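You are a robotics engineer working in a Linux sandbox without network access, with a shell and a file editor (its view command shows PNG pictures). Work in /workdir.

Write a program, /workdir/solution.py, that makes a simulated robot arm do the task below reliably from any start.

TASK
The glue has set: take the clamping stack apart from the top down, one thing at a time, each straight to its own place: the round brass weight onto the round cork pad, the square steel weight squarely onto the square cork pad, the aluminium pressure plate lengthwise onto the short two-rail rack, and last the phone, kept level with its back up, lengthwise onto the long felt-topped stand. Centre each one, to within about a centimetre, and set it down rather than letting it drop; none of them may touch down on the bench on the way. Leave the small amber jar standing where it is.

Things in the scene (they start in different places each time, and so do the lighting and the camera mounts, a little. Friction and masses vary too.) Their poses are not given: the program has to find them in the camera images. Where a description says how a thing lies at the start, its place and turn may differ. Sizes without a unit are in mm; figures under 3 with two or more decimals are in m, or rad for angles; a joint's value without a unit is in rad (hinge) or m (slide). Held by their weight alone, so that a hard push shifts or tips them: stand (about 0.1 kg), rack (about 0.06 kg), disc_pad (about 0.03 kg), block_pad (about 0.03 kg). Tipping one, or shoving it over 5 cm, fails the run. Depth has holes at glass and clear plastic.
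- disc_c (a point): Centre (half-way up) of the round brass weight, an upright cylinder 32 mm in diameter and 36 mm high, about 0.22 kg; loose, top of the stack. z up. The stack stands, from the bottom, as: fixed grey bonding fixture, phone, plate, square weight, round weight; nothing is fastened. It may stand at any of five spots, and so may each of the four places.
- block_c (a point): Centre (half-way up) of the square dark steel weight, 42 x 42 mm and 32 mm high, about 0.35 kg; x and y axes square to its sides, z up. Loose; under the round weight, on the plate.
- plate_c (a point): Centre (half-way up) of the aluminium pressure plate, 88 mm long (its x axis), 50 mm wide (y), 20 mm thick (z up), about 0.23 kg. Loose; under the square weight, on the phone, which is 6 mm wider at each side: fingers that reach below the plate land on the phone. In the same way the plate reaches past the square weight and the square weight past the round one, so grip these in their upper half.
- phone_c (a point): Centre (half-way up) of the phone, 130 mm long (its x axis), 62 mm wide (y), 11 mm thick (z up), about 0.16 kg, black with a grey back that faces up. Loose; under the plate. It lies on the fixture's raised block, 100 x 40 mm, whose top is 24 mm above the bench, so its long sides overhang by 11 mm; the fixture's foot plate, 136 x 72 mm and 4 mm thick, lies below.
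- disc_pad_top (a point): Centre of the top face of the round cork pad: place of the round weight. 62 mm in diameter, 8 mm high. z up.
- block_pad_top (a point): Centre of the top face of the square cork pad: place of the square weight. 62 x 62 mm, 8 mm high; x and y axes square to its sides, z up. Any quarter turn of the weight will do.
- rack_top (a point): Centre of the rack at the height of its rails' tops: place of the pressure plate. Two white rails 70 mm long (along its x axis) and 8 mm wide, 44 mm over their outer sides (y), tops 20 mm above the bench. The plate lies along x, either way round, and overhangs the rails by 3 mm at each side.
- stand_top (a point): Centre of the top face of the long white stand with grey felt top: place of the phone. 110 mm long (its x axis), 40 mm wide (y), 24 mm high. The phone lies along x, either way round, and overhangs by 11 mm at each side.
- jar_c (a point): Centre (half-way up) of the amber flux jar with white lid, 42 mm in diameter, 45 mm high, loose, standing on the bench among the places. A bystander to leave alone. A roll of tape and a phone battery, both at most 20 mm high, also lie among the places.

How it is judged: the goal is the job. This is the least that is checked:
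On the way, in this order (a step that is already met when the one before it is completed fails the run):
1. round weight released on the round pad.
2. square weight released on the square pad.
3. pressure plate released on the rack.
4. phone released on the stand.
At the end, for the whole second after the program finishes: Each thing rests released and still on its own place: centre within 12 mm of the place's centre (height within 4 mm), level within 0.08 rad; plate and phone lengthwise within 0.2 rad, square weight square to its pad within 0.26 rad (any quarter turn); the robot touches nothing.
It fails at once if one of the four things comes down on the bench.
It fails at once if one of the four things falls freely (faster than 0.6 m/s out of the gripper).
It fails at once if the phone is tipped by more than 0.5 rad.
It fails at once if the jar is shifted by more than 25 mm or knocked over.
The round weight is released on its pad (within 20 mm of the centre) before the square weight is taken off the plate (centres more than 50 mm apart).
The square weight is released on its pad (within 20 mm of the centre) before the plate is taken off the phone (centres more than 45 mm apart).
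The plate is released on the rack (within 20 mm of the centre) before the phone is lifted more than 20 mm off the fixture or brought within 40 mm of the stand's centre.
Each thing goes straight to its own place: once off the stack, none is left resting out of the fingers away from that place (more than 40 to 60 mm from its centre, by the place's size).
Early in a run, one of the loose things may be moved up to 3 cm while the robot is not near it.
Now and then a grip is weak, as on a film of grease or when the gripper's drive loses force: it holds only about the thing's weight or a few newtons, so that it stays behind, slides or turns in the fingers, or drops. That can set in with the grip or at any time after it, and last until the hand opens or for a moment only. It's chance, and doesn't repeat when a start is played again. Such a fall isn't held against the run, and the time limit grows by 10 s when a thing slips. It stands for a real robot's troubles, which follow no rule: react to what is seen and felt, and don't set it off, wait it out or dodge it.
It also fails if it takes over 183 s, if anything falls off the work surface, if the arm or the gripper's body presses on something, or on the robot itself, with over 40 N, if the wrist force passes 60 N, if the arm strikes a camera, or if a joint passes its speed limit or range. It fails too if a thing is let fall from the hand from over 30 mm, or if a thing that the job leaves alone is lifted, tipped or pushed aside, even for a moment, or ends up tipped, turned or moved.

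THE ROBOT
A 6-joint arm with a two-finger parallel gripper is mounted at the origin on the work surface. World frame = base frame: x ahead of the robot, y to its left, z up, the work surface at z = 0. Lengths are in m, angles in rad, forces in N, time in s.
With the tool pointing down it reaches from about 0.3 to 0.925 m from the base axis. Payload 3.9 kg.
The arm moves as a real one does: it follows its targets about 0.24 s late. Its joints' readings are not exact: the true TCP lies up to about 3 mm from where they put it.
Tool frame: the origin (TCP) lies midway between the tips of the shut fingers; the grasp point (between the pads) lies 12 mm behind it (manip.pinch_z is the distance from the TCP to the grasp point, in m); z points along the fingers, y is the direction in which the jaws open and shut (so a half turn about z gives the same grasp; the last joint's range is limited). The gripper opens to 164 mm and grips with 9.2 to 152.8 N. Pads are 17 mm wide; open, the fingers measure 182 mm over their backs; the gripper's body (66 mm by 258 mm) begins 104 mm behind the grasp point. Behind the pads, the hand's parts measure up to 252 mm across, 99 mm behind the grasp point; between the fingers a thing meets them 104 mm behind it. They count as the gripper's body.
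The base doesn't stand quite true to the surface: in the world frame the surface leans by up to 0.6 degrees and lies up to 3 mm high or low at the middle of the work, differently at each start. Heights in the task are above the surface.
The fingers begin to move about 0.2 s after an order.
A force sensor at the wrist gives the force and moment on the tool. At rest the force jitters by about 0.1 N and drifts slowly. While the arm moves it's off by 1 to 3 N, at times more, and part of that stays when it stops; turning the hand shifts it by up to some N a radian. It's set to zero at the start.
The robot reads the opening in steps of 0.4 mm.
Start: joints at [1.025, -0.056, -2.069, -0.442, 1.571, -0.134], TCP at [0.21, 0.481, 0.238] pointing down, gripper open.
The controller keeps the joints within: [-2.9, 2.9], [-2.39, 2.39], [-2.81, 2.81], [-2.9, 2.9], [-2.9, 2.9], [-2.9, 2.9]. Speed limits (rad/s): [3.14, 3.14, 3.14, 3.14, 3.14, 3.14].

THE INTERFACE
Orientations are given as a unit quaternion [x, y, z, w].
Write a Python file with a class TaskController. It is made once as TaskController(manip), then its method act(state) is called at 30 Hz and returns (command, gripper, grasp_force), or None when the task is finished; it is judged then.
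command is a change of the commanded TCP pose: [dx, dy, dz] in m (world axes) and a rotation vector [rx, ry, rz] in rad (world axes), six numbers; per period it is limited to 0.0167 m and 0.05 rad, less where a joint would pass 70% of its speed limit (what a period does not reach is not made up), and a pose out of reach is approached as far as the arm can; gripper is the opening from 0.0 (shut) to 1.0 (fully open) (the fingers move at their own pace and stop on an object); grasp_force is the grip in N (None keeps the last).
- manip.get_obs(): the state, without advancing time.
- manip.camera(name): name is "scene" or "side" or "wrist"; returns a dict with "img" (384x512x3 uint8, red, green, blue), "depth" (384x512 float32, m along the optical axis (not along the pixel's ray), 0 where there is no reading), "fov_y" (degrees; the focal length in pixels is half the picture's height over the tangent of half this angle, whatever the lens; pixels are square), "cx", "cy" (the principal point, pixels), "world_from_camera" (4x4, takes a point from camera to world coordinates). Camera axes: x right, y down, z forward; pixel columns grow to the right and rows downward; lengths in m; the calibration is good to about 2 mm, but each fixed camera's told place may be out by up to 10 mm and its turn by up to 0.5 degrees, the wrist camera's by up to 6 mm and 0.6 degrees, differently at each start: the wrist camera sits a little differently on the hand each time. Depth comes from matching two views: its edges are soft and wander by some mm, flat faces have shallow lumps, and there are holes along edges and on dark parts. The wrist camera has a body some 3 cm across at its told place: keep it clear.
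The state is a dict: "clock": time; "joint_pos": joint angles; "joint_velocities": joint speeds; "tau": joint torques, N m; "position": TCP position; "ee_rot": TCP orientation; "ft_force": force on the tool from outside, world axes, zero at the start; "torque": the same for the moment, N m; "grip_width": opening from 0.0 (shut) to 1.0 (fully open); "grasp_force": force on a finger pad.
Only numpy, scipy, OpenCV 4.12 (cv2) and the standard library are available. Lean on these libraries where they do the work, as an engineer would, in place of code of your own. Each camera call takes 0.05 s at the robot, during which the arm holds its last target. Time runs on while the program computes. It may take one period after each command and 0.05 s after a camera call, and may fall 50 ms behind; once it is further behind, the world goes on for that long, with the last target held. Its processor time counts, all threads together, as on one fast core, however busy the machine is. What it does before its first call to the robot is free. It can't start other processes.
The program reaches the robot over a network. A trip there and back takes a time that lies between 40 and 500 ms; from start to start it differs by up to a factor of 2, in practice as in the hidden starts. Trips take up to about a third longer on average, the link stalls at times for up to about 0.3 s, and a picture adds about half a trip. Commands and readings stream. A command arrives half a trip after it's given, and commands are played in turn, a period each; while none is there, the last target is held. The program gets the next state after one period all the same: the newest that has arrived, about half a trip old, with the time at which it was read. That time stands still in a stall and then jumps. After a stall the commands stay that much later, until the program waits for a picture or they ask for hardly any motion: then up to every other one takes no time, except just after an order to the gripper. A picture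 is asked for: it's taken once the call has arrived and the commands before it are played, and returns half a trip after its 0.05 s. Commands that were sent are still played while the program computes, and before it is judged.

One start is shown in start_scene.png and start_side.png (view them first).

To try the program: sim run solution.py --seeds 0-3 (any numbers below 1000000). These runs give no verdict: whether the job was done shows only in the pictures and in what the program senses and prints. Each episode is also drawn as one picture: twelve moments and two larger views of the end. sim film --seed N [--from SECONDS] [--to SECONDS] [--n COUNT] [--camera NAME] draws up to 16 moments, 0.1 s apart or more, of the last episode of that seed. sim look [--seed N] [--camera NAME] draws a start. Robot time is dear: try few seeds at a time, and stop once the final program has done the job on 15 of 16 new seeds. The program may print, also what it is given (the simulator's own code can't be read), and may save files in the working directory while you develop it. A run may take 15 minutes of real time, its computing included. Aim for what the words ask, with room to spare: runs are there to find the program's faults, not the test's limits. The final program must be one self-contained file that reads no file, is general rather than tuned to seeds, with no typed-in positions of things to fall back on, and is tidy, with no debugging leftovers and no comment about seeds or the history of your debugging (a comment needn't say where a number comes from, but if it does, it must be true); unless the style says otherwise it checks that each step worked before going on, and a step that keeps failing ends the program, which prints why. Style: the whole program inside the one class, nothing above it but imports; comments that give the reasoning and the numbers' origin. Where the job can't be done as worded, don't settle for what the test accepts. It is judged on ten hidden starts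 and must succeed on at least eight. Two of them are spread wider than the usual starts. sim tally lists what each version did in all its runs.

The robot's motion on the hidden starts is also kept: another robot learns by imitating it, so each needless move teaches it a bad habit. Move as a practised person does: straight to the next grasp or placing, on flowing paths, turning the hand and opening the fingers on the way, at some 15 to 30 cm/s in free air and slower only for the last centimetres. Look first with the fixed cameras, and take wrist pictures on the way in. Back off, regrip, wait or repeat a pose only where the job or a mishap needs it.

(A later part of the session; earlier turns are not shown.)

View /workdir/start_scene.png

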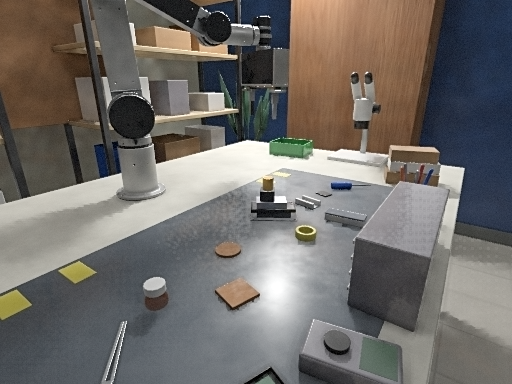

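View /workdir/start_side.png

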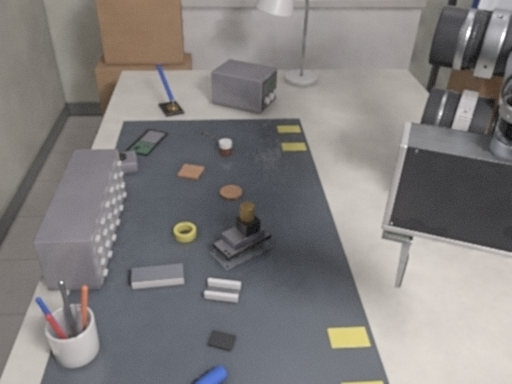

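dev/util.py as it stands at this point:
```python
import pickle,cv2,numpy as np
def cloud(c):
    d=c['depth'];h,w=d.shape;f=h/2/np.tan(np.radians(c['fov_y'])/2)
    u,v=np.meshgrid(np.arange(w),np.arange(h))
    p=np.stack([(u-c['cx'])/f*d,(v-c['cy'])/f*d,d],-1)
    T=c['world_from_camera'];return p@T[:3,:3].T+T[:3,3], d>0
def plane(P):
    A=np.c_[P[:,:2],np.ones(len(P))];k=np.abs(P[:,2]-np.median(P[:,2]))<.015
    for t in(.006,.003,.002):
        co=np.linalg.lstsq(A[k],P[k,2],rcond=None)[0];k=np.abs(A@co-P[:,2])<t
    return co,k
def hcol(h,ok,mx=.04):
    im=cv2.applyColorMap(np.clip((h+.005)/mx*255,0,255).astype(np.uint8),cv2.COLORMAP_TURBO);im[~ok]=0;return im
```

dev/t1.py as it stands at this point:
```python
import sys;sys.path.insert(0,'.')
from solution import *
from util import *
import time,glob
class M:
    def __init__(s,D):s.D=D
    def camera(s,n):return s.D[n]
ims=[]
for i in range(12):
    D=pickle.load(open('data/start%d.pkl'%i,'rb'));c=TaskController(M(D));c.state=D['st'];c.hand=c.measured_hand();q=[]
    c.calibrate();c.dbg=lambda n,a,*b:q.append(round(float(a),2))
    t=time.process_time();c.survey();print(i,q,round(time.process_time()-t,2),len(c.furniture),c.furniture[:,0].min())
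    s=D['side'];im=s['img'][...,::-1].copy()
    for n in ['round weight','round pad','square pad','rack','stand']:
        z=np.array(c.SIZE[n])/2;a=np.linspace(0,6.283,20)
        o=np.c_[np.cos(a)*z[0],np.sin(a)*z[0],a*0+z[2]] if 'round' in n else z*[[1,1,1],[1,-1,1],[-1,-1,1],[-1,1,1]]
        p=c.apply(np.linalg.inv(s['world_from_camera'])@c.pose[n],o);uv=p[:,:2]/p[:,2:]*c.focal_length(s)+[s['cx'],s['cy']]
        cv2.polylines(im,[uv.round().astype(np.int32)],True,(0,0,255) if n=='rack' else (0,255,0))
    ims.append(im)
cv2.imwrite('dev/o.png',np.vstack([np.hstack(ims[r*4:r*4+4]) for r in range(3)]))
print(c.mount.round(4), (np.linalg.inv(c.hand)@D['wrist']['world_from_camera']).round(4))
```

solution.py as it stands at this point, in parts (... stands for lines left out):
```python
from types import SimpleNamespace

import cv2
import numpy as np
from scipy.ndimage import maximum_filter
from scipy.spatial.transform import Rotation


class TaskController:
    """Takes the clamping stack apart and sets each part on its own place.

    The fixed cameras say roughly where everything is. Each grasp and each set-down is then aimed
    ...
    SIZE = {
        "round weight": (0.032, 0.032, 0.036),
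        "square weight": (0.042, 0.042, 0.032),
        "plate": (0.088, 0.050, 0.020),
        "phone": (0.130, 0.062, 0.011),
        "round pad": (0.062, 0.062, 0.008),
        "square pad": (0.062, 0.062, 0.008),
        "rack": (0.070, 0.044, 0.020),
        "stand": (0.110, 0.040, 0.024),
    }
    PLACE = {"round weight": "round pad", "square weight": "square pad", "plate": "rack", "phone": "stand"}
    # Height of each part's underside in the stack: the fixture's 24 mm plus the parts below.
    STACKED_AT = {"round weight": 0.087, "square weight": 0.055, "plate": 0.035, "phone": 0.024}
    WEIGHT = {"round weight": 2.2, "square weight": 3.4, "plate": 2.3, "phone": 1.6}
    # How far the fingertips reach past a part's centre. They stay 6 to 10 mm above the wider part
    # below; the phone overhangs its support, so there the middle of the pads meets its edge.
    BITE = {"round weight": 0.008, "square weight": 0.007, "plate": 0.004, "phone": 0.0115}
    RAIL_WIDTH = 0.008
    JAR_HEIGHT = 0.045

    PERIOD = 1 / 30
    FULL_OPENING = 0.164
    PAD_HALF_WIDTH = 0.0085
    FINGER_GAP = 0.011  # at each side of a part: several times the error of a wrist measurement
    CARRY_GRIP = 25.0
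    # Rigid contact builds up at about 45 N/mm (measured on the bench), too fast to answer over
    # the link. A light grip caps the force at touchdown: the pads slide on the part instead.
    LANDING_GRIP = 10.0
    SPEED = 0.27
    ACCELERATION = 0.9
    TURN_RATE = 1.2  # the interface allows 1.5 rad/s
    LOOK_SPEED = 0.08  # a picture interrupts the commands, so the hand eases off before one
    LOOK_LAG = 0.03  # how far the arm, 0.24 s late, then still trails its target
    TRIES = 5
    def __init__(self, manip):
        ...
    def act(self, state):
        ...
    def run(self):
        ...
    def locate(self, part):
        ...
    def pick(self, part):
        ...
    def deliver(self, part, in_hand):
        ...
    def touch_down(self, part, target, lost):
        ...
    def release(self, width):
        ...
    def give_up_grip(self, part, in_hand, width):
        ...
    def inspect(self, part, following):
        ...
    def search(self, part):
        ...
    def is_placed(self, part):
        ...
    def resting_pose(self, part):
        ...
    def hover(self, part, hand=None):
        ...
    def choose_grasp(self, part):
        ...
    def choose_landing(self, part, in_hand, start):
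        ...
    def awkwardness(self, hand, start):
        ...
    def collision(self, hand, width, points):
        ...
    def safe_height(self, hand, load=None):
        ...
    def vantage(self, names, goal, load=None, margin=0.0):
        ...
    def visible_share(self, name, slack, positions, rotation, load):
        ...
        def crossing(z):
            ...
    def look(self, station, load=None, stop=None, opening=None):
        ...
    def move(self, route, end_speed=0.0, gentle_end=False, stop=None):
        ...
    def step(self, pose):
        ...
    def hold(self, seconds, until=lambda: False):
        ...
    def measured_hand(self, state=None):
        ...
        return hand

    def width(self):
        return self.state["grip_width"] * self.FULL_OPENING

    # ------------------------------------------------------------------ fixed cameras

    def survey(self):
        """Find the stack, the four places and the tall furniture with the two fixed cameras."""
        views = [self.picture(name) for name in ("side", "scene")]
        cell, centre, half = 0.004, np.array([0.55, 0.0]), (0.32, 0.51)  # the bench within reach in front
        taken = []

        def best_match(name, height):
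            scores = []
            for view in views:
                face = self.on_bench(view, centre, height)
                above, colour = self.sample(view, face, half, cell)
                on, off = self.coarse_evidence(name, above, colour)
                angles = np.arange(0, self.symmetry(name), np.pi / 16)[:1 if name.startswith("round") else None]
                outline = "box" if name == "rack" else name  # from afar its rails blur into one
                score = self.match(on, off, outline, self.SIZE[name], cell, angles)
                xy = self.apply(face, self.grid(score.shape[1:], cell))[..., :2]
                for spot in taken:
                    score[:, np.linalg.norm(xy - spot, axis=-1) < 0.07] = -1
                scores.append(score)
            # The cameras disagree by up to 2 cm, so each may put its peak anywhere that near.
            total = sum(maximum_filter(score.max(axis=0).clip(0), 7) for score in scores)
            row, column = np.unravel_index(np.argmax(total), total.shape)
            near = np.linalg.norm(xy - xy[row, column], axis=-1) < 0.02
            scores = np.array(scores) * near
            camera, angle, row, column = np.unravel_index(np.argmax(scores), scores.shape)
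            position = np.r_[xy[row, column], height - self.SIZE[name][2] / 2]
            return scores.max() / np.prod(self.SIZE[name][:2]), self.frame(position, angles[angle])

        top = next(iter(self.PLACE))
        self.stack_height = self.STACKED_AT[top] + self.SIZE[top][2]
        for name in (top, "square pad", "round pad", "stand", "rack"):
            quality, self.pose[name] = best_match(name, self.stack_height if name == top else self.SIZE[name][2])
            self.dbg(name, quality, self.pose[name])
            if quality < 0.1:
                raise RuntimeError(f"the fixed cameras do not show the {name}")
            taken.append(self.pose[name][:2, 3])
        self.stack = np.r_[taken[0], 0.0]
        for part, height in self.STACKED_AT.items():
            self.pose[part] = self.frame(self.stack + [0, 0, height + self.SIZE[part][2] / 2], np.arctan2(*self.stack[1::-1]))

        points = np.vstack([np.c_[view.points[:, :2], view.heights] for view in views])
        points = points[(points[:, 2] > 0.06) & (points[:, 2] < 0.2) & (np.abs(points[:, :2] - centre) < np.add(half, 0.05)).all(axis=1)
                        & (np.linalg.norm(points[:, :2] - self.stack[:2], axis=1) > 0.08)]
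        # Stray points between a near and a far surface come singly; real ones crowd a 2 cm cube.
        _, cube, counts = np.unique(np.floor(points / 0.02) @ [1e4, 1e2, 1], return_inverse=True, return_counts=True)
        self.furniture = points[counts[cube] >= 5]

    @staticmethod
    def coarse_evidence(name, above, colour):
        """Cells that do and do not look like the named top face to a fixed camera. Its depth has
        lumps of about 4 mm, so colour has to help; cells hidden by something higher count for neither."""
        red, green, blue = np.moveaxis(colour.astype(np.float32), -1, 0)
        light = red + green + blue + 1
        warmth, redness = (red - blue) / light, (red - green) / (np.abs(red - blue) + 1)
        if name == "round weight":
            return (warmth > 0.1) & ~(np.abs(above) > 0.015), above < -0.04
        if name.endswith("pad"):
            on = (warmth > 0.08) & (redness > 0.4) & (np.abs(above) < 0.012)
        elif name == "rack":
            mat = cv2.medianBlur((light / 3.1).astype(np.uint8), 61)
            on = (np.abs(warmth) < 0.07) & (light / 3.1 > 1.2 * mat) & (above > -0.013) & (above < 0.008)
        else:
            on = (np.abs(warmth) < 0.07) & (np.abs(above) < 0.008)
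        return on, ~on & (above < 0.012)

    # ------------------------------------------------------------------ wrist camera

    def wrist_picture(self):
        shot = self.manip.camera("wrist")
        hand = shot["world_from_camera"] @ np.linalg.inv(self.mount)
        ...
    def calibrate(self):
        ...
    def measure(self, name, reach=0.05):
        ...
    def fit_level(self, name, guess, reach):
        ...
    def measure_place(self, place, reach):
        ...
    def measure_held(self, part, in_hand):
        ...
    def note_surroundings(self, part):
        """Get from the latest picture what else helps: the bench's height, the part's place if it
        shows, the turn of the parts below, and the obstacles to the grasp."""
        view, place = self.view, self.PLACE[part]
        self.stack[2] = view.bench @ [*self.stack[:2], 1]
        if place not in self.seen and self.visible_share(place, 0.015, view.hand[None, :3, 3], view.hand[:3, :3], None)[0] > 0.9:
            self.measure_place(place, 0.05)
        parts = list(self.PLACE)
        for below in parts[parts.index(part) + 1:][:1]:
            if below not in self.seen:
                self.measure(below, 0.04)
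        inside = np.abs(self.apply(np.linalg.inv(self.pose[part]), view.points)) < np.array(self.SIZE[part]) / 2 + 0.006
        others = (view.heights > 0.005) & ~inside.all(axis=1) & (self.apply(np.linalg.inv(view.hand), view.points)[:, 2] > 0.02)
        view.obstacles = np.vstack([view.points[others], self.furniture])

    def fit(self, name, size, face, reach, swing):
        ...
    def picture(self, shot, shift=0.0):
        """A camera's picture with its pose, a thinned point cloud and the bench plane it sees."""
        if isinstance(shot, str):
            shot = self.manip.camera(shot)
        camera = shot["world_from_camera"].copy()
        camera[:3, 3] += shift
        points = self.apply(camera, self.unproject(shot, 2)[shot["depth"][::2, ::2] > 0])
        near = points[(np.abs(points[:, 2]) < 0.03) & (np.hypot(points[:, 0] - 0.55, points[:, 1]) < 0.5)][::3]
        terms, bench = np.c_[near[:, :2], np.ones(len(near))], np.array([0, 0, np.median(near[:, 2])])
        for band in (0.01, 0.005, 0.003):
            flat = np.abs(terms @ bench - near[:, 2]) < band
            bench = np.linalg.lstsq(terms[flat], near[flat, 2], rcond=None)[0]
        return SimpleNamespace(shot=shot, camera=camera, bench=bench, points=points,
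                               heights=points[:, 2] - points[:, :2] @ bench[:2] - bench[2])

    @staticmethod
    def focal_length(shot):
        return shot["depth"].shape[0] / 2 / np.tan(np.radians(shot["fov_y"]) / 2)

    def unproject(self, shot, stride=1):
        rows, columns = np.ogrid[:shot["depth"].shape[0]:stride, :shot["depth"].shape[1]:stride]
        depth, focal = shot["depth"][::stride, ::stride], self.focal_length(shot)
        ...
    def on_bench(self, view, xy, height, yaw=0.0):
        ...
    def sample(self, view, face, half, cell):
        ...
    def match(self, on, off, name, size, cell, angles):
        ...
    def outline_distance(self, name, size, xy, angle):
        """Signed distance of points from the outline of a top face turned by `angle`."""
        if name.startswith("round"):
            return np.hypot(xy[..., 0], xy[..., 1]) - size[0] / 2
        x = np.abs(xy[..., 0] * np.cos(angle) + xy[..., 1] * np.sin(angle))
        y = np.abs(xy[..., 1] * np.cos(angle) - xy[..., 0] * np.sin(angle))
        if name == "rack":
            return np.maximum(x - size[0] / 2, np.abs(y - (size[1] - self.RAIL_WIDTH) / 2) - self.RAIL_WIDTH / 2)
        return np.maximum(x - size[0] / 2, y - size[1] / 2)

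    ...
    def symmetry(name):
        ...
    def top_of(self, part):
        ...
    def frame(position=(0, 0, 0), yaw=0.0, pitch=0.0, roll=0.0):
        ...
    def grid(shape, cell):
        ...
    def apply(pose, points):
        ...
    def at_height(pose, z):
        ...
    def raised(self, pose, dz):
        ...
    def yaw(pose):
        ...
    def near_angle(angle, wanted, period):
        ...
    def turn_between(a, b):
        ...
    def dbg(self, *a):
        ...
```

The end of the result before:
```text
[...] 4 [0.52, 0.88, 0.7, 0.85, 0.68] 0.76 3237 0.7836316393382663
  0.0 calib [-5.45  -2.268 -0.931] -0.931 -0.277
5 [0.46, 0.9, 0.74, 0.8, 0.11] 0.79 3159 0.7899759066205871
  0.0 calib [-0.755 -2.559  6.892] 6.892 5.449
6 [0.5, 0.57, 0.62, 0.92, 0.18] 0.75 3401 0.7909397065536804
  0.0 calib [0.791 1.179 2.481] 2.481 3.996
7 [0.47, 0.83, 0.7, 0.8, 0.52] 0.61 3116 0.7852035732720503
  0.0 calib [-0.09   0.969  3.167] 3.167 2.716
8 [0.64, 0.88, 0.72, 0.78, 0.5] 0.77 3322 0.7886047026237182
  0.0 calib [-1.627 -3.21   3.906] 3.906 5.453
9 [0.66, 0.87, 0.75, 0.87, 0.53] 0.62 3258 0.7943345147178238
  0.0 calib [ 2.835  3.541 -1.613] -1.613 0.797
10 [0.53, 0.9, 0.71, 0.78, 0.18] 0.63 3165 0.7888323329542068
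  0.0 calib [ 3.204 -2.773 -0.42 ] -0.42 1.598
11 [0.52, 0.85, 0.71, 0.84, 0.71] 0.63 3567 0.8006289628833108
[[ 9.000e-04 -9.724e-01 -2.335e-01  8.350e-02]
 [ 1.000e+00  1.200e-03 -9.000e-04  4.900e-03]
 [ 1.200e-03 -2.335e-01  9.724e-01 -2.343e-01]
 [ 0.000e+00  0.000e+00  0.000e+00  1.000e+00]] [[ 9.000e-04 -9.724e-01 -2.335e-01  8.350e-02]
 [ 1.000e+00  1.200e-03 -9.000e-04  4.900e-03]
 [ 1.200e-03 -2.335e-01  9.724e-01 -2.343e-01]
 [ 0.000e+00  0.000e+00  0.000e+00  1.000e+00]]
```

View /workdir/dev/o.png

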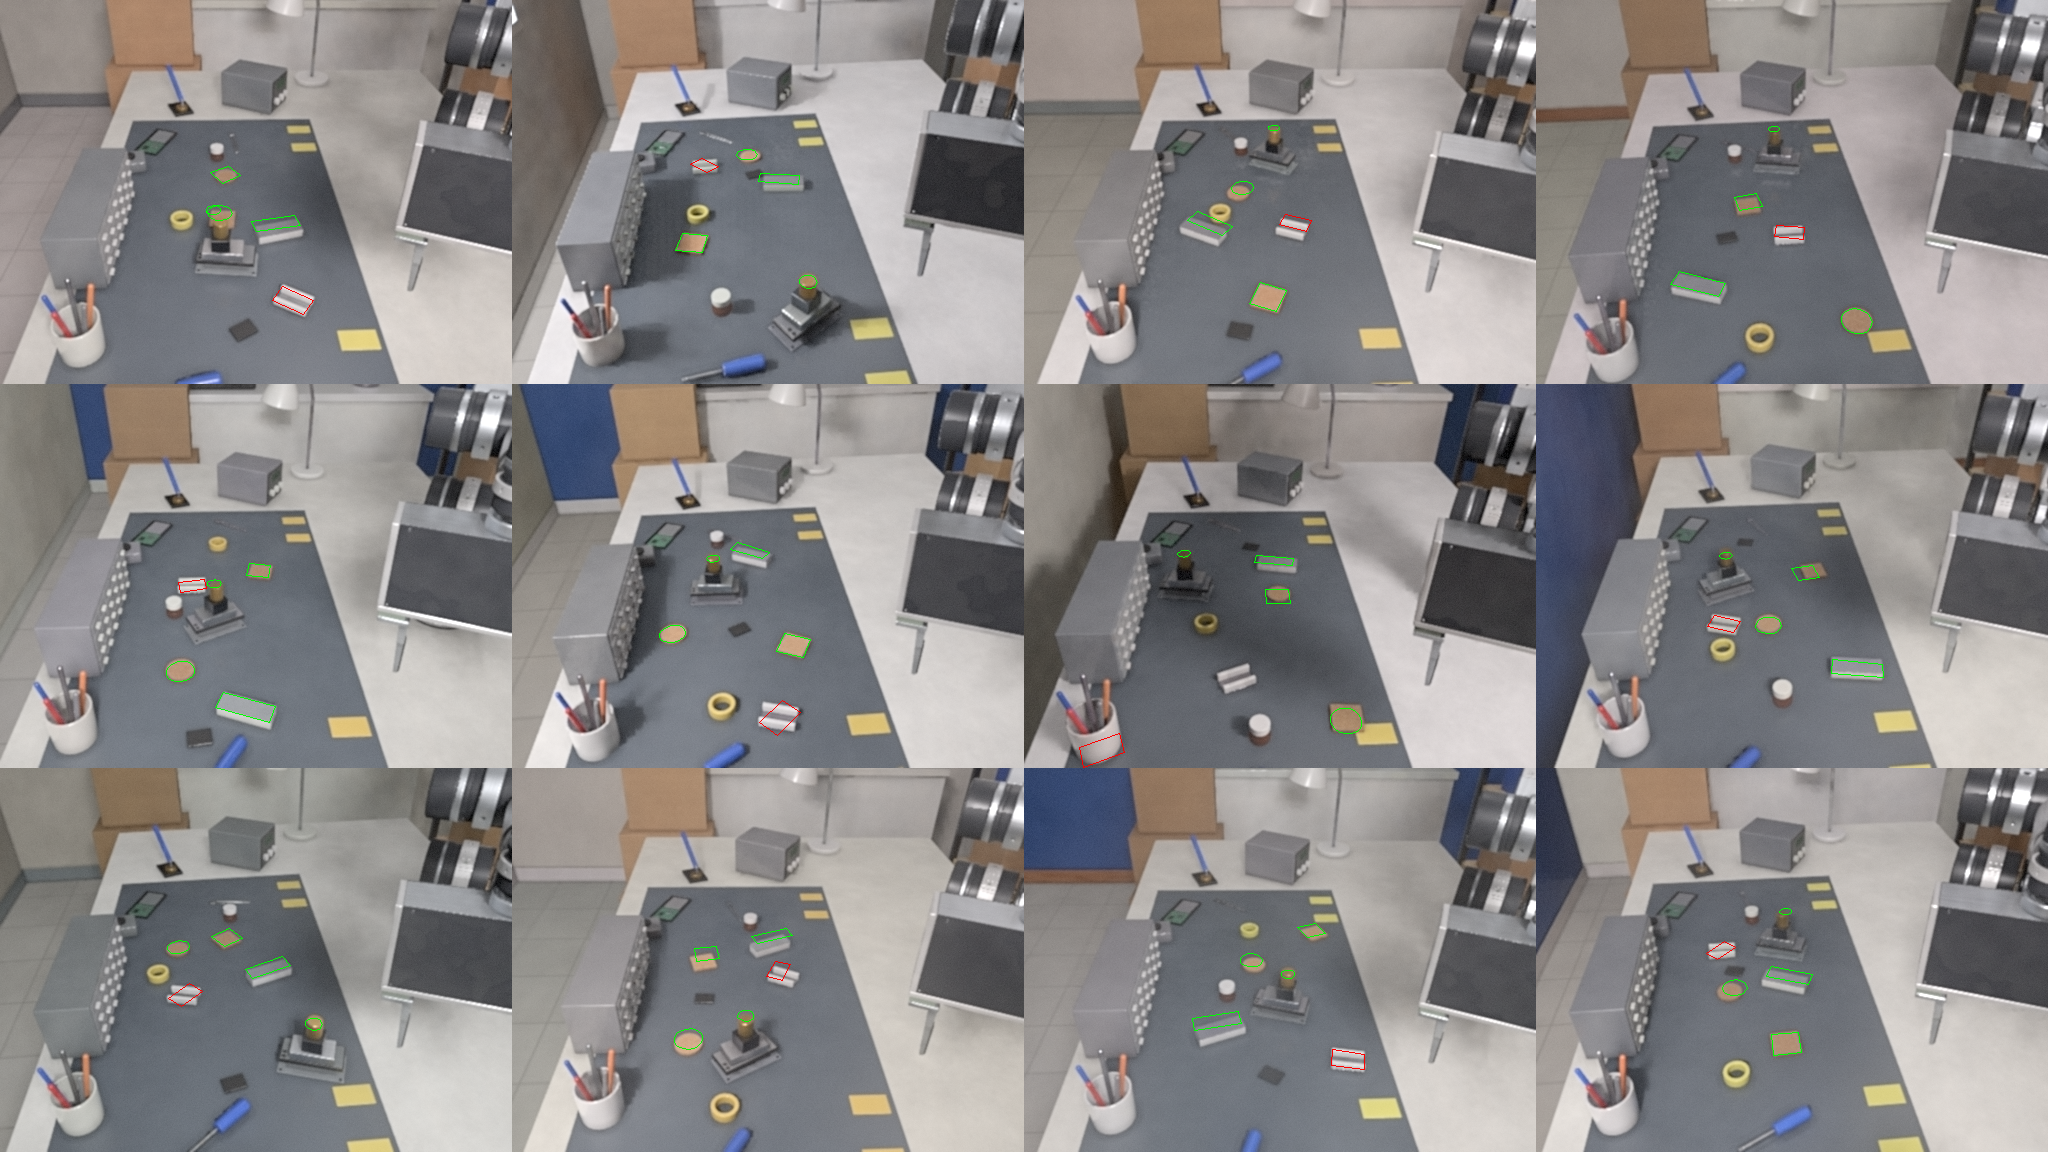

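```bash
cd /workdir; cat > dev/t2.py <<'E'
import sys;sys.path.insert(0,'.')
from solution import *
from util import *
class M:
    def __init__(s,D):s.D=D
    def camera(s,n):return s.D[n]
rows=[]
for i in map(int,sys.argv[1:]):
    D=pickle.load(open('data/start%d.pkl'%i,'rb'));c=TaskController(M(D));r=[]
    for n in['side','scene']:
        v=c.picture(n)
        for nm in['round pad','rack']:
            a,col=c.sample(v,c.on_bench(v,[.55,0],c.SIZE[nm][2]),(.26,.48),.002);on,off=c.coarse_evidence(nm,a,col)
            im=col[...,::-1].copy();im[on]=im[on]//2+np.uint8([0,127,0]);im[~on&~off]=im[~on&~off]//2+np.uint8([100,0,0]);r.append(im[::-1,::-1])
    rows.append(np.hstack(r))
cv2.imwrite('dev/o.png',np.vstack(rows))
E
python3 dev/t2.py 0 2 5 6 9 10
```

View /workdir/dev/o.png

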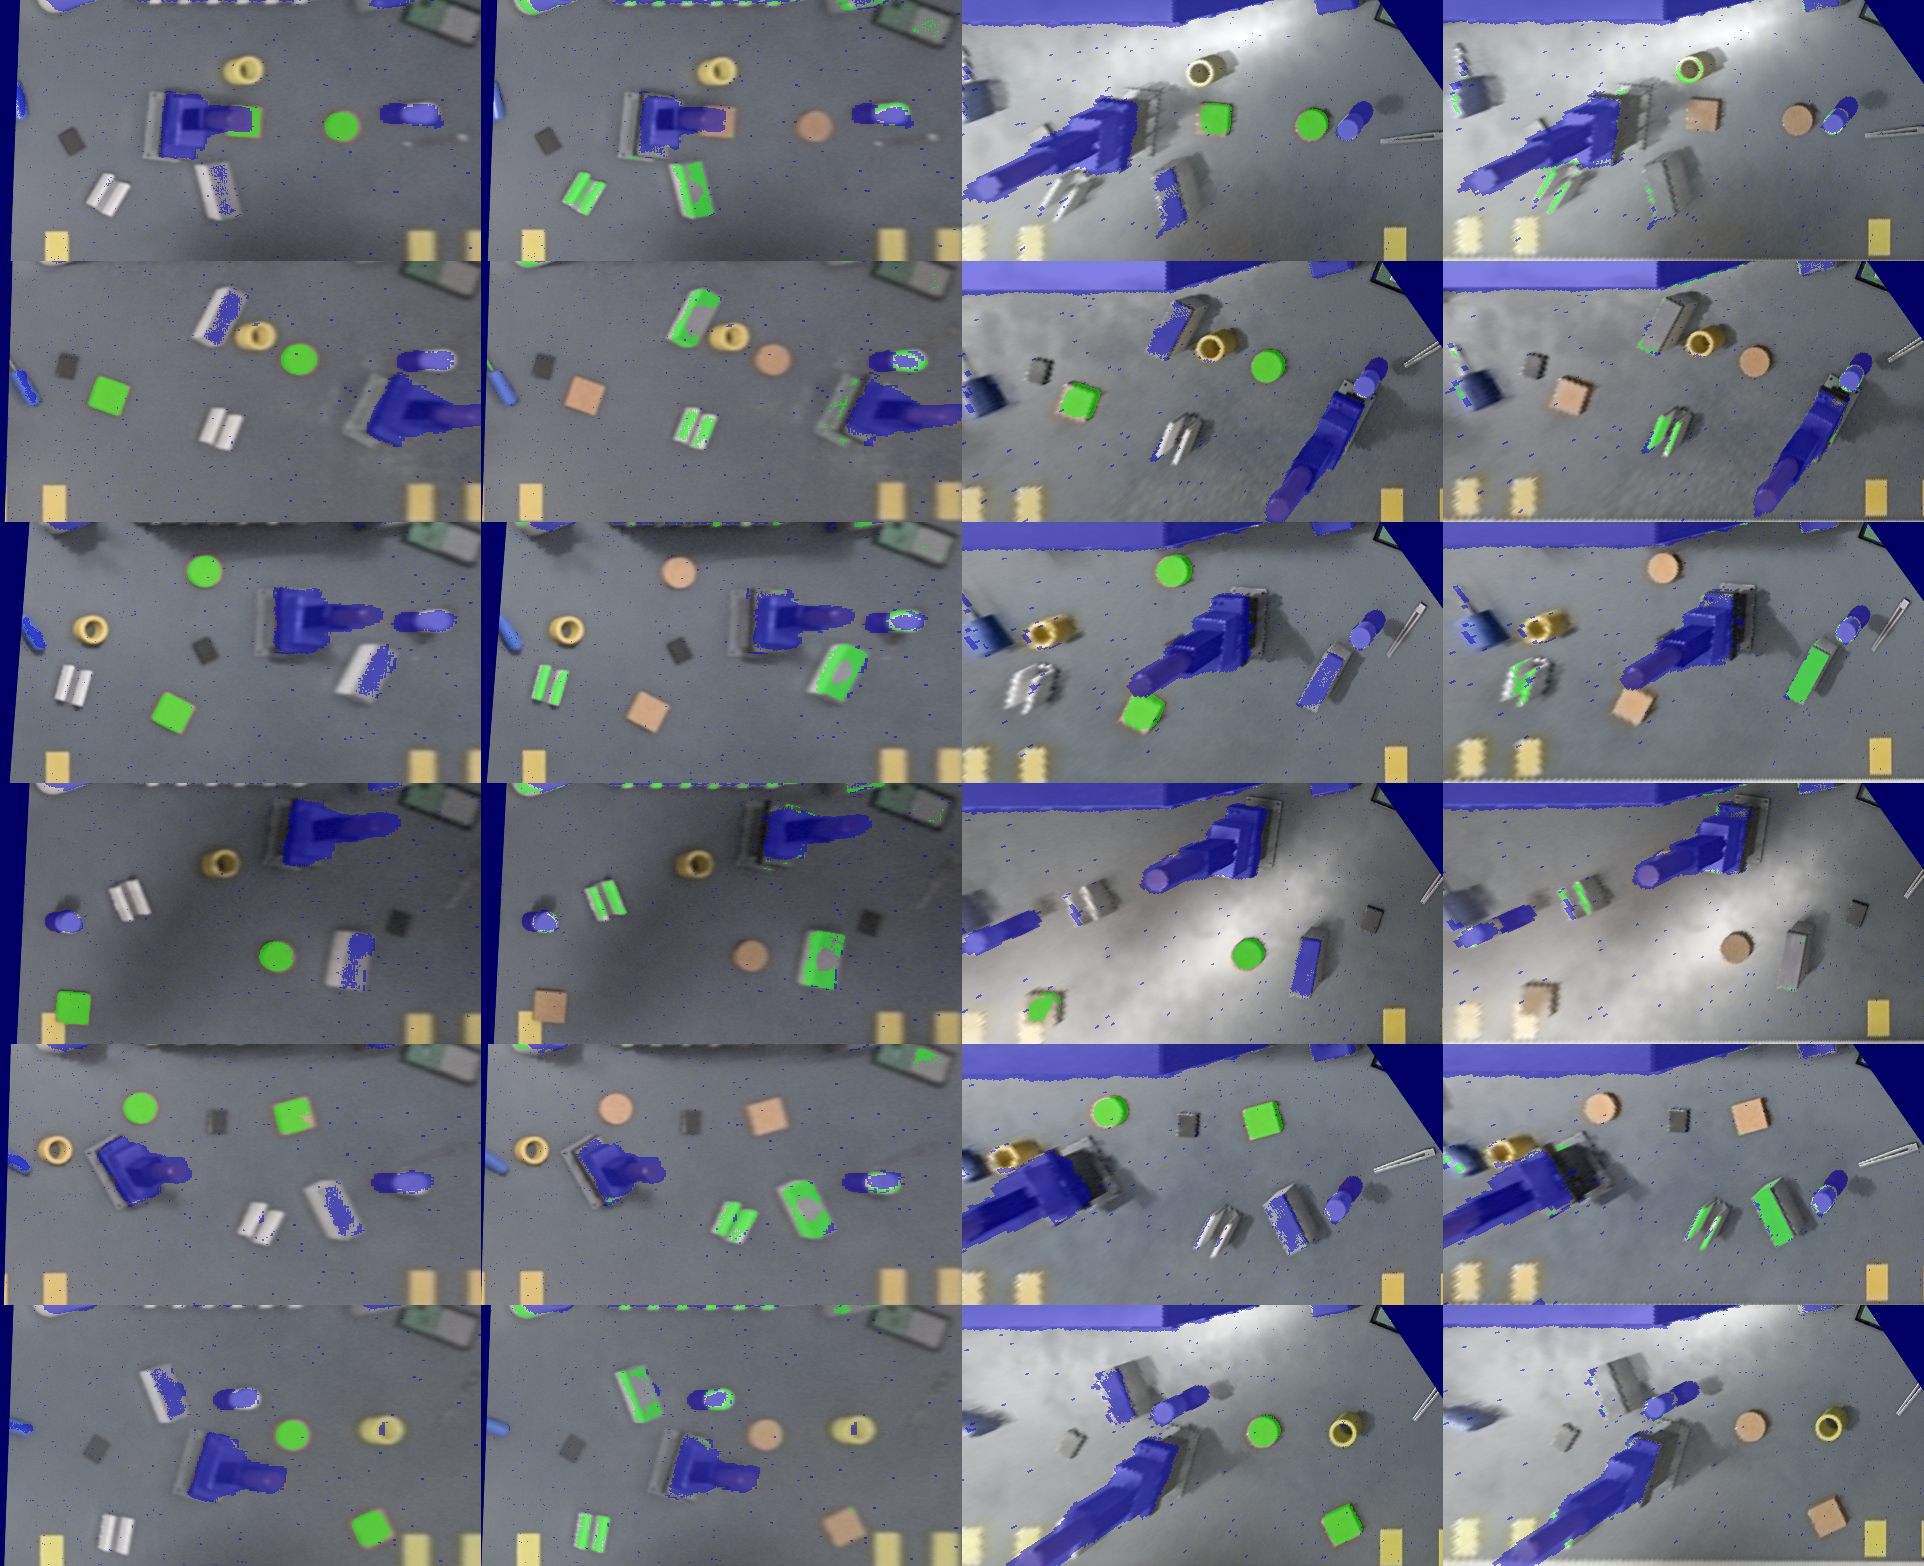

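```bash
cd /workdir; python3 - <<'E'
s=open('solution.py').read()
def rep(a,b):
    global s
    assert s.count(a)==1,a
    s=s.replace(a,b)
i=s.index('    def survey(self):');j=s.index('    @staticmethod\n    def coarse_evidence')
s=s[:i]+'''    def survey(self):
        """Find the stack, the four places and the tall furniture with the two fixed cameras."""
        views = [self.picture(self.manip.camera(name)) for name in ("side", "scene")]
        top = next(iter(self.PLACE))
        self.stack_height = self.STACKED_AT[top] + self.SIZE[top][2]
        self.stack = np.r_[self.best_spot(top, self.score_map(views, top, self.stack_height), [])[1][:2, 3], 0.0]
        for part, height in self.STACKED_AT.items():
            centre = self.stack + [0, 0, height + self.SIZE[part][2] / 2]
            self.pose[part] = self.frame(centre, np.arctan2(centre[1], centre[0]))

        points = np.vstack([np.c_[view.points[:, :2], view.heights] for view in views])
        points = points[(points[:, 2] > 0.06) & (points[:, 2] < 0.2)
                        & (np.abs(points[:, :2] - self.AREA_CENTRE) < np.add(self.AREA_HALF, 0.05)).all(axis=1)
                        & (np.linalg.norm(points[:, :2] - self.stack[:2], axis=1) > 0.08)]
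        # Stray points between a near and a far surface come singly; real ones crowd a 2 cm cube.
        _, cube, counts = np.unique(np.floor(points / 0.02) @ [1e4, 1e2, 1], return_inverse=True, return_counts=True)
        self.furniture = points[counts[cube] >= 5]

        maps = {place: self.score_map(views, place, self.SIZE[place][2]) for place in self.PLACE.values()}
        # Either cork outline fits either pad fairly well, so both ways of naming them are compared.
        taken, pads, namings = [self.stack[:2]], ["round pad", "square pad"], []
        for _ in pads:
            taken.append(self.best_spot("round pad", maps["round pad"], taken)[1][:2, 3])
        for spots in (taken[1:], taken[:0:-1]):
            namings.append([self.best_spot(pad, maps[pad], [], spot) for pad, spot in zip(pads, spots)])
        self.dbg('naming', [round(1e4 * (naming[0][0] + naming[1][0])) for naming in namings])
        for pad, (_, pose) in zip(pads, max(namings, key=lambda naming: naming[0][0] + naming[1][0])):
            self.pose[pad] = pose
        for place in ("stand", "rack"):
            self.pose[place] = self.best_spot(place, maps[place], taken)[1]
            taken.append(self.pose[place][:2, 3])

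    def score_map(self, views, name, height):
        """How well a top face at `height` fits, by camera, angle and position over the whole area."""
        size = self.SIZE[name]
        if name == "rack":
            size = (size[0], size[1] + 0.008)  # seen from aside, its rails' flanks widen them
        angles = np.arange(0, self.symmetry(name), np.pi / 16)[:1 if name.startswith("round") else None]
        scores = []
        for view in views:
            above, colour = self.sample(view, self.on_bench(view, self.AREA_CENTRE, height), self.AREA_HALF, self.AREA_CELL)
            scores.append(self.match(*self.coarse_evidence(name, above, colour), name, size, self.AREA_CELL, angles))
        return np.array(scores), angles

    def best_spot(self, name, score_map, taken, near=None):
        """Score and pose of the best match away from the `taken` spots, or else close to `near`."""
        scores, angles = score_map
        xy = self.grid(scores.shape[2:], self.AREA_CELL)[..., :2] + self.AREA_CENTRE
        if near is None:
            # The cameras disagree by up to 2 cm, so each may put its peak anywhere that near.
            total = maximum_filter(scores.max(axis=1).clip(0), (1, 7, 7)).sum(axis=0)
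            for spot in taken:
                total[np.linalg.norm(xy - spot, axis=-1) < 0.085] = 0
            if taken and len(self.furniture):
                total[KDTree(self.furniture[:, :2]).query(xy, distance_upper_bound=0.05)[0] < 0.05] = 0
            near = xy[np.unravel_index(np.argmax(total), total.shape)]
            self.dbg(name, total.max() / np.prod(self.SIZE[name][:2]), (total * (np.linalg.norm(xy - near, axis=-1) > 0.07)).max() / np.prod(self.SIZE[name][:2]))
            if total.max() < 0.1 * np.prod(self.SIZE[name][:2]):
                raise RuntimeError(f"the fixed cameras do not show the {name}")
        close = np.linalg.norm(xy - near, axis=-1) < 0.025
        scores = scores[:, :, close]
        _, angle, cell = np.unravel_index(np.argmax(scores), scores.shape)
        return scores.max(axis=(1, 2)).clip(0).sum(), self.frame((*xy[close][cell], self.SIZE[name][2] / 2), angles[angle])

'''+s[j:]
rep("from scipy.spatial.transform","from scipy.spatial import KDTree\nfrom scipy.spatial.transform")
rep("    RAIL_WIDTH = 0.008\n","    RAIL_SPACING = 0.036  # between the rails' centre lines\n")
rep("np.abs(y - (size[1] - self.RAIL_WIDTH) / 2) - self.RAIL_WIDTH / 2)","np.abs(y - self.RAIL_SPACING / 2) - (size[1] - self.RAIL_SPACING) / 2)")
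rep("    JAR_HEIGHT = 0.045\n","""    JAR_HEIGHT = 0.045
    # The fixed cameras search the bench in front of the robot, as far as the arm reaches.
    AREA_CENTRE, AREA_HALF, AREA_CELL = (0.56, 0.0), (0.34, 0.54), 0.004
""")
rep('''        if isinstance(shot, str):
            shot = self.manip.camera(shot)
''','')
rep('''        view, place = self.view, self.PLACE[part]
''','''        view = self.view
''')
rep('''        if place not in self.seen and self.visible_share(place, 0.015, view.hand[None, :3, 3], view.hand[:3, :3], None)[0] > 0.9:
            self.measure_place(place, 0.05)
''','''        for place in self.PLACE.values():
            if place not in self.seen and self.visible_share(place, 0.01, view.hand[None, :3, 3], view.hand[:3, :3], None)[0] > 0.8:
                self.measure_place(place, 0.05)
''')
open('solution.py','w').write(s)
E
sed -i 's/c.dbg=lambda n,a,\*b:.*/c.dbg=lambda *a:q.append((a[0],np.round(a[1:],2).tolist()))/' dev/t1.py
OMP_NUM_THREADS=1 OPENBLAS_NUM_THREADS=1 python3 dev/t1.py | grep -v calib
```

View /workdir/dev/o.png

```text
0 [('round weight', [0.84, 0.53]), ('round pad', [1.35, 0.9]), ('round pad', [0.9, 0.0]), ('naming', [[91, 74]]), ('stand', [1.35, 0.11]), ('rack', [0.49, 0.01])] 0.83 3458 0.7857853144603894
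1 [('round weight', [0.93, 0.56]), ('round pad', [1.44, 1.13]), ('round pad', [1.13, 0.0]), ('naming', [[122, 94]]), ('stand', [1.62, 0.21]), ('rack', [0.34, 0.01])] 0.85 3208 0.7865282819435016
2 [('round weight', [1.05, 0.54]), ('round pad', [1.42, 1.24]), ('round pad', [1.24, 0.0]), ('naming', [[120, 99]]), ('stand', [1.61, 0.11]), ('rack', [0.53, 0.0])] 0.85 3314 0.8015273637311336
3 [('round weight', [1.0, 0.26]), ('round pad', [1.29, 1.29]), ('round pad', [1.29, 0.0]), ('naming', [[91, 117]]), ('stand', [1.71, 0.35]), ('rack', [0.68, 0.02])] 0.85 3639 0.793007677740212
4 [('round weight', [0.96, 0.29]), ('round pad', [1.34, 1.26]), ('round pad', [1.26, 0.0]), ('naming', [[118, 90]]), ('stand', [1.64, 0.26]), ('rack', [0.49, 0.01])] 0.82 3243 0.7836316393382663
5 [('round weight', [0.84, 0.34]), ('round pad', [1.47, 1.26]), ('round pad', [1.26, 0.03]), ('naming', [[122, 100]]), ('stand', [1.57, 0.36]), ('rack', [0.51, 0.0])] 0.85 3205 0.7899759066205871
6 [('round weight', [0.98, 0.38]), ('round pad', [1.42, 0.8]), ('round pad', [0.8, 0.0]), ('naming', [[92, 75]]), ('stand', [1.62, 0.22]), ('rack', [0.4, 0.01])] 0.84 3454 0.7909397065536804
7 [('round weight', [0.79, 0.23]), ('round pad', [1.33, 0.67]), ('round pad', [0.67, 0.0]), ('naming', [[71, 91]]), ('stand', [1.42, 0.16]), ('rack', [0.36, 0.01])] 0.8 3393 0.7852035732720503
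8 [('round weight', [1.06, 0.42]), ('round pad', [1.35, 1.34]), ('round pad', [1.34, 0.0]), ('naming', [[116, 92]]), ('stand', [1.43, 0.11]), ('rack', [0.35, 0.05])] 0.81 3333 0.7886047026237182
9 [('round weight', [0.96, 0.33]), ('round pad', [1.39, 1.21]), ('round pad', [1.21, 0.0]), ('naming', [[114, 92]]), ('stand', [1.51, 0.28]), ('rack', [0.34, 0.0])] 0.81 3258 0.7943345147178238
10 [('round weight', [0.81, 0.26]), ('round pad', [1.32, 1.31]), ('round pad', [1.31, 0.0]), ('naming', [[118, 88]]), ('stand', [1.47, 0.16]), ('rack', [0.56, 0.0])] 0.85 3258 0.7888323329542068
11 [('round weight', [1.04, 0.32]), ('round pad', [1.35, 1.3]), ('round pad', [1.3, 0.0]), ('naming', [[115, 92]]), ('stand', [1.58, 0.13]), ('rack', [0.39, 0.0])] 0.81 3589 0.8006289628833108
[[ 9.000e-04 -9.724e-01 -2.335e-01  8.350e-02]
 [ 1.000e+00  1.200e-03 -9.000e-04  4.900e-03]
 [ 1.200e-03 -2.335e-01  9.724e-01 -2.343e-01]
 [ 0.000e+00  0.000e+00  0.000e+00  1.000e+00]] [[ 9.000e-04 -9.724e-01 -2.335e-01  8.350e-02]
 [ 1.000e+00  1.200e-03 -9.000e-04  4.900e-03]
 [ 1.200e-03 -2.335e-01  9.724e-01 -2.343e-01]
 [ 0.000e+00  0.000e+00  0.000e+00  1.000e+00]]
```

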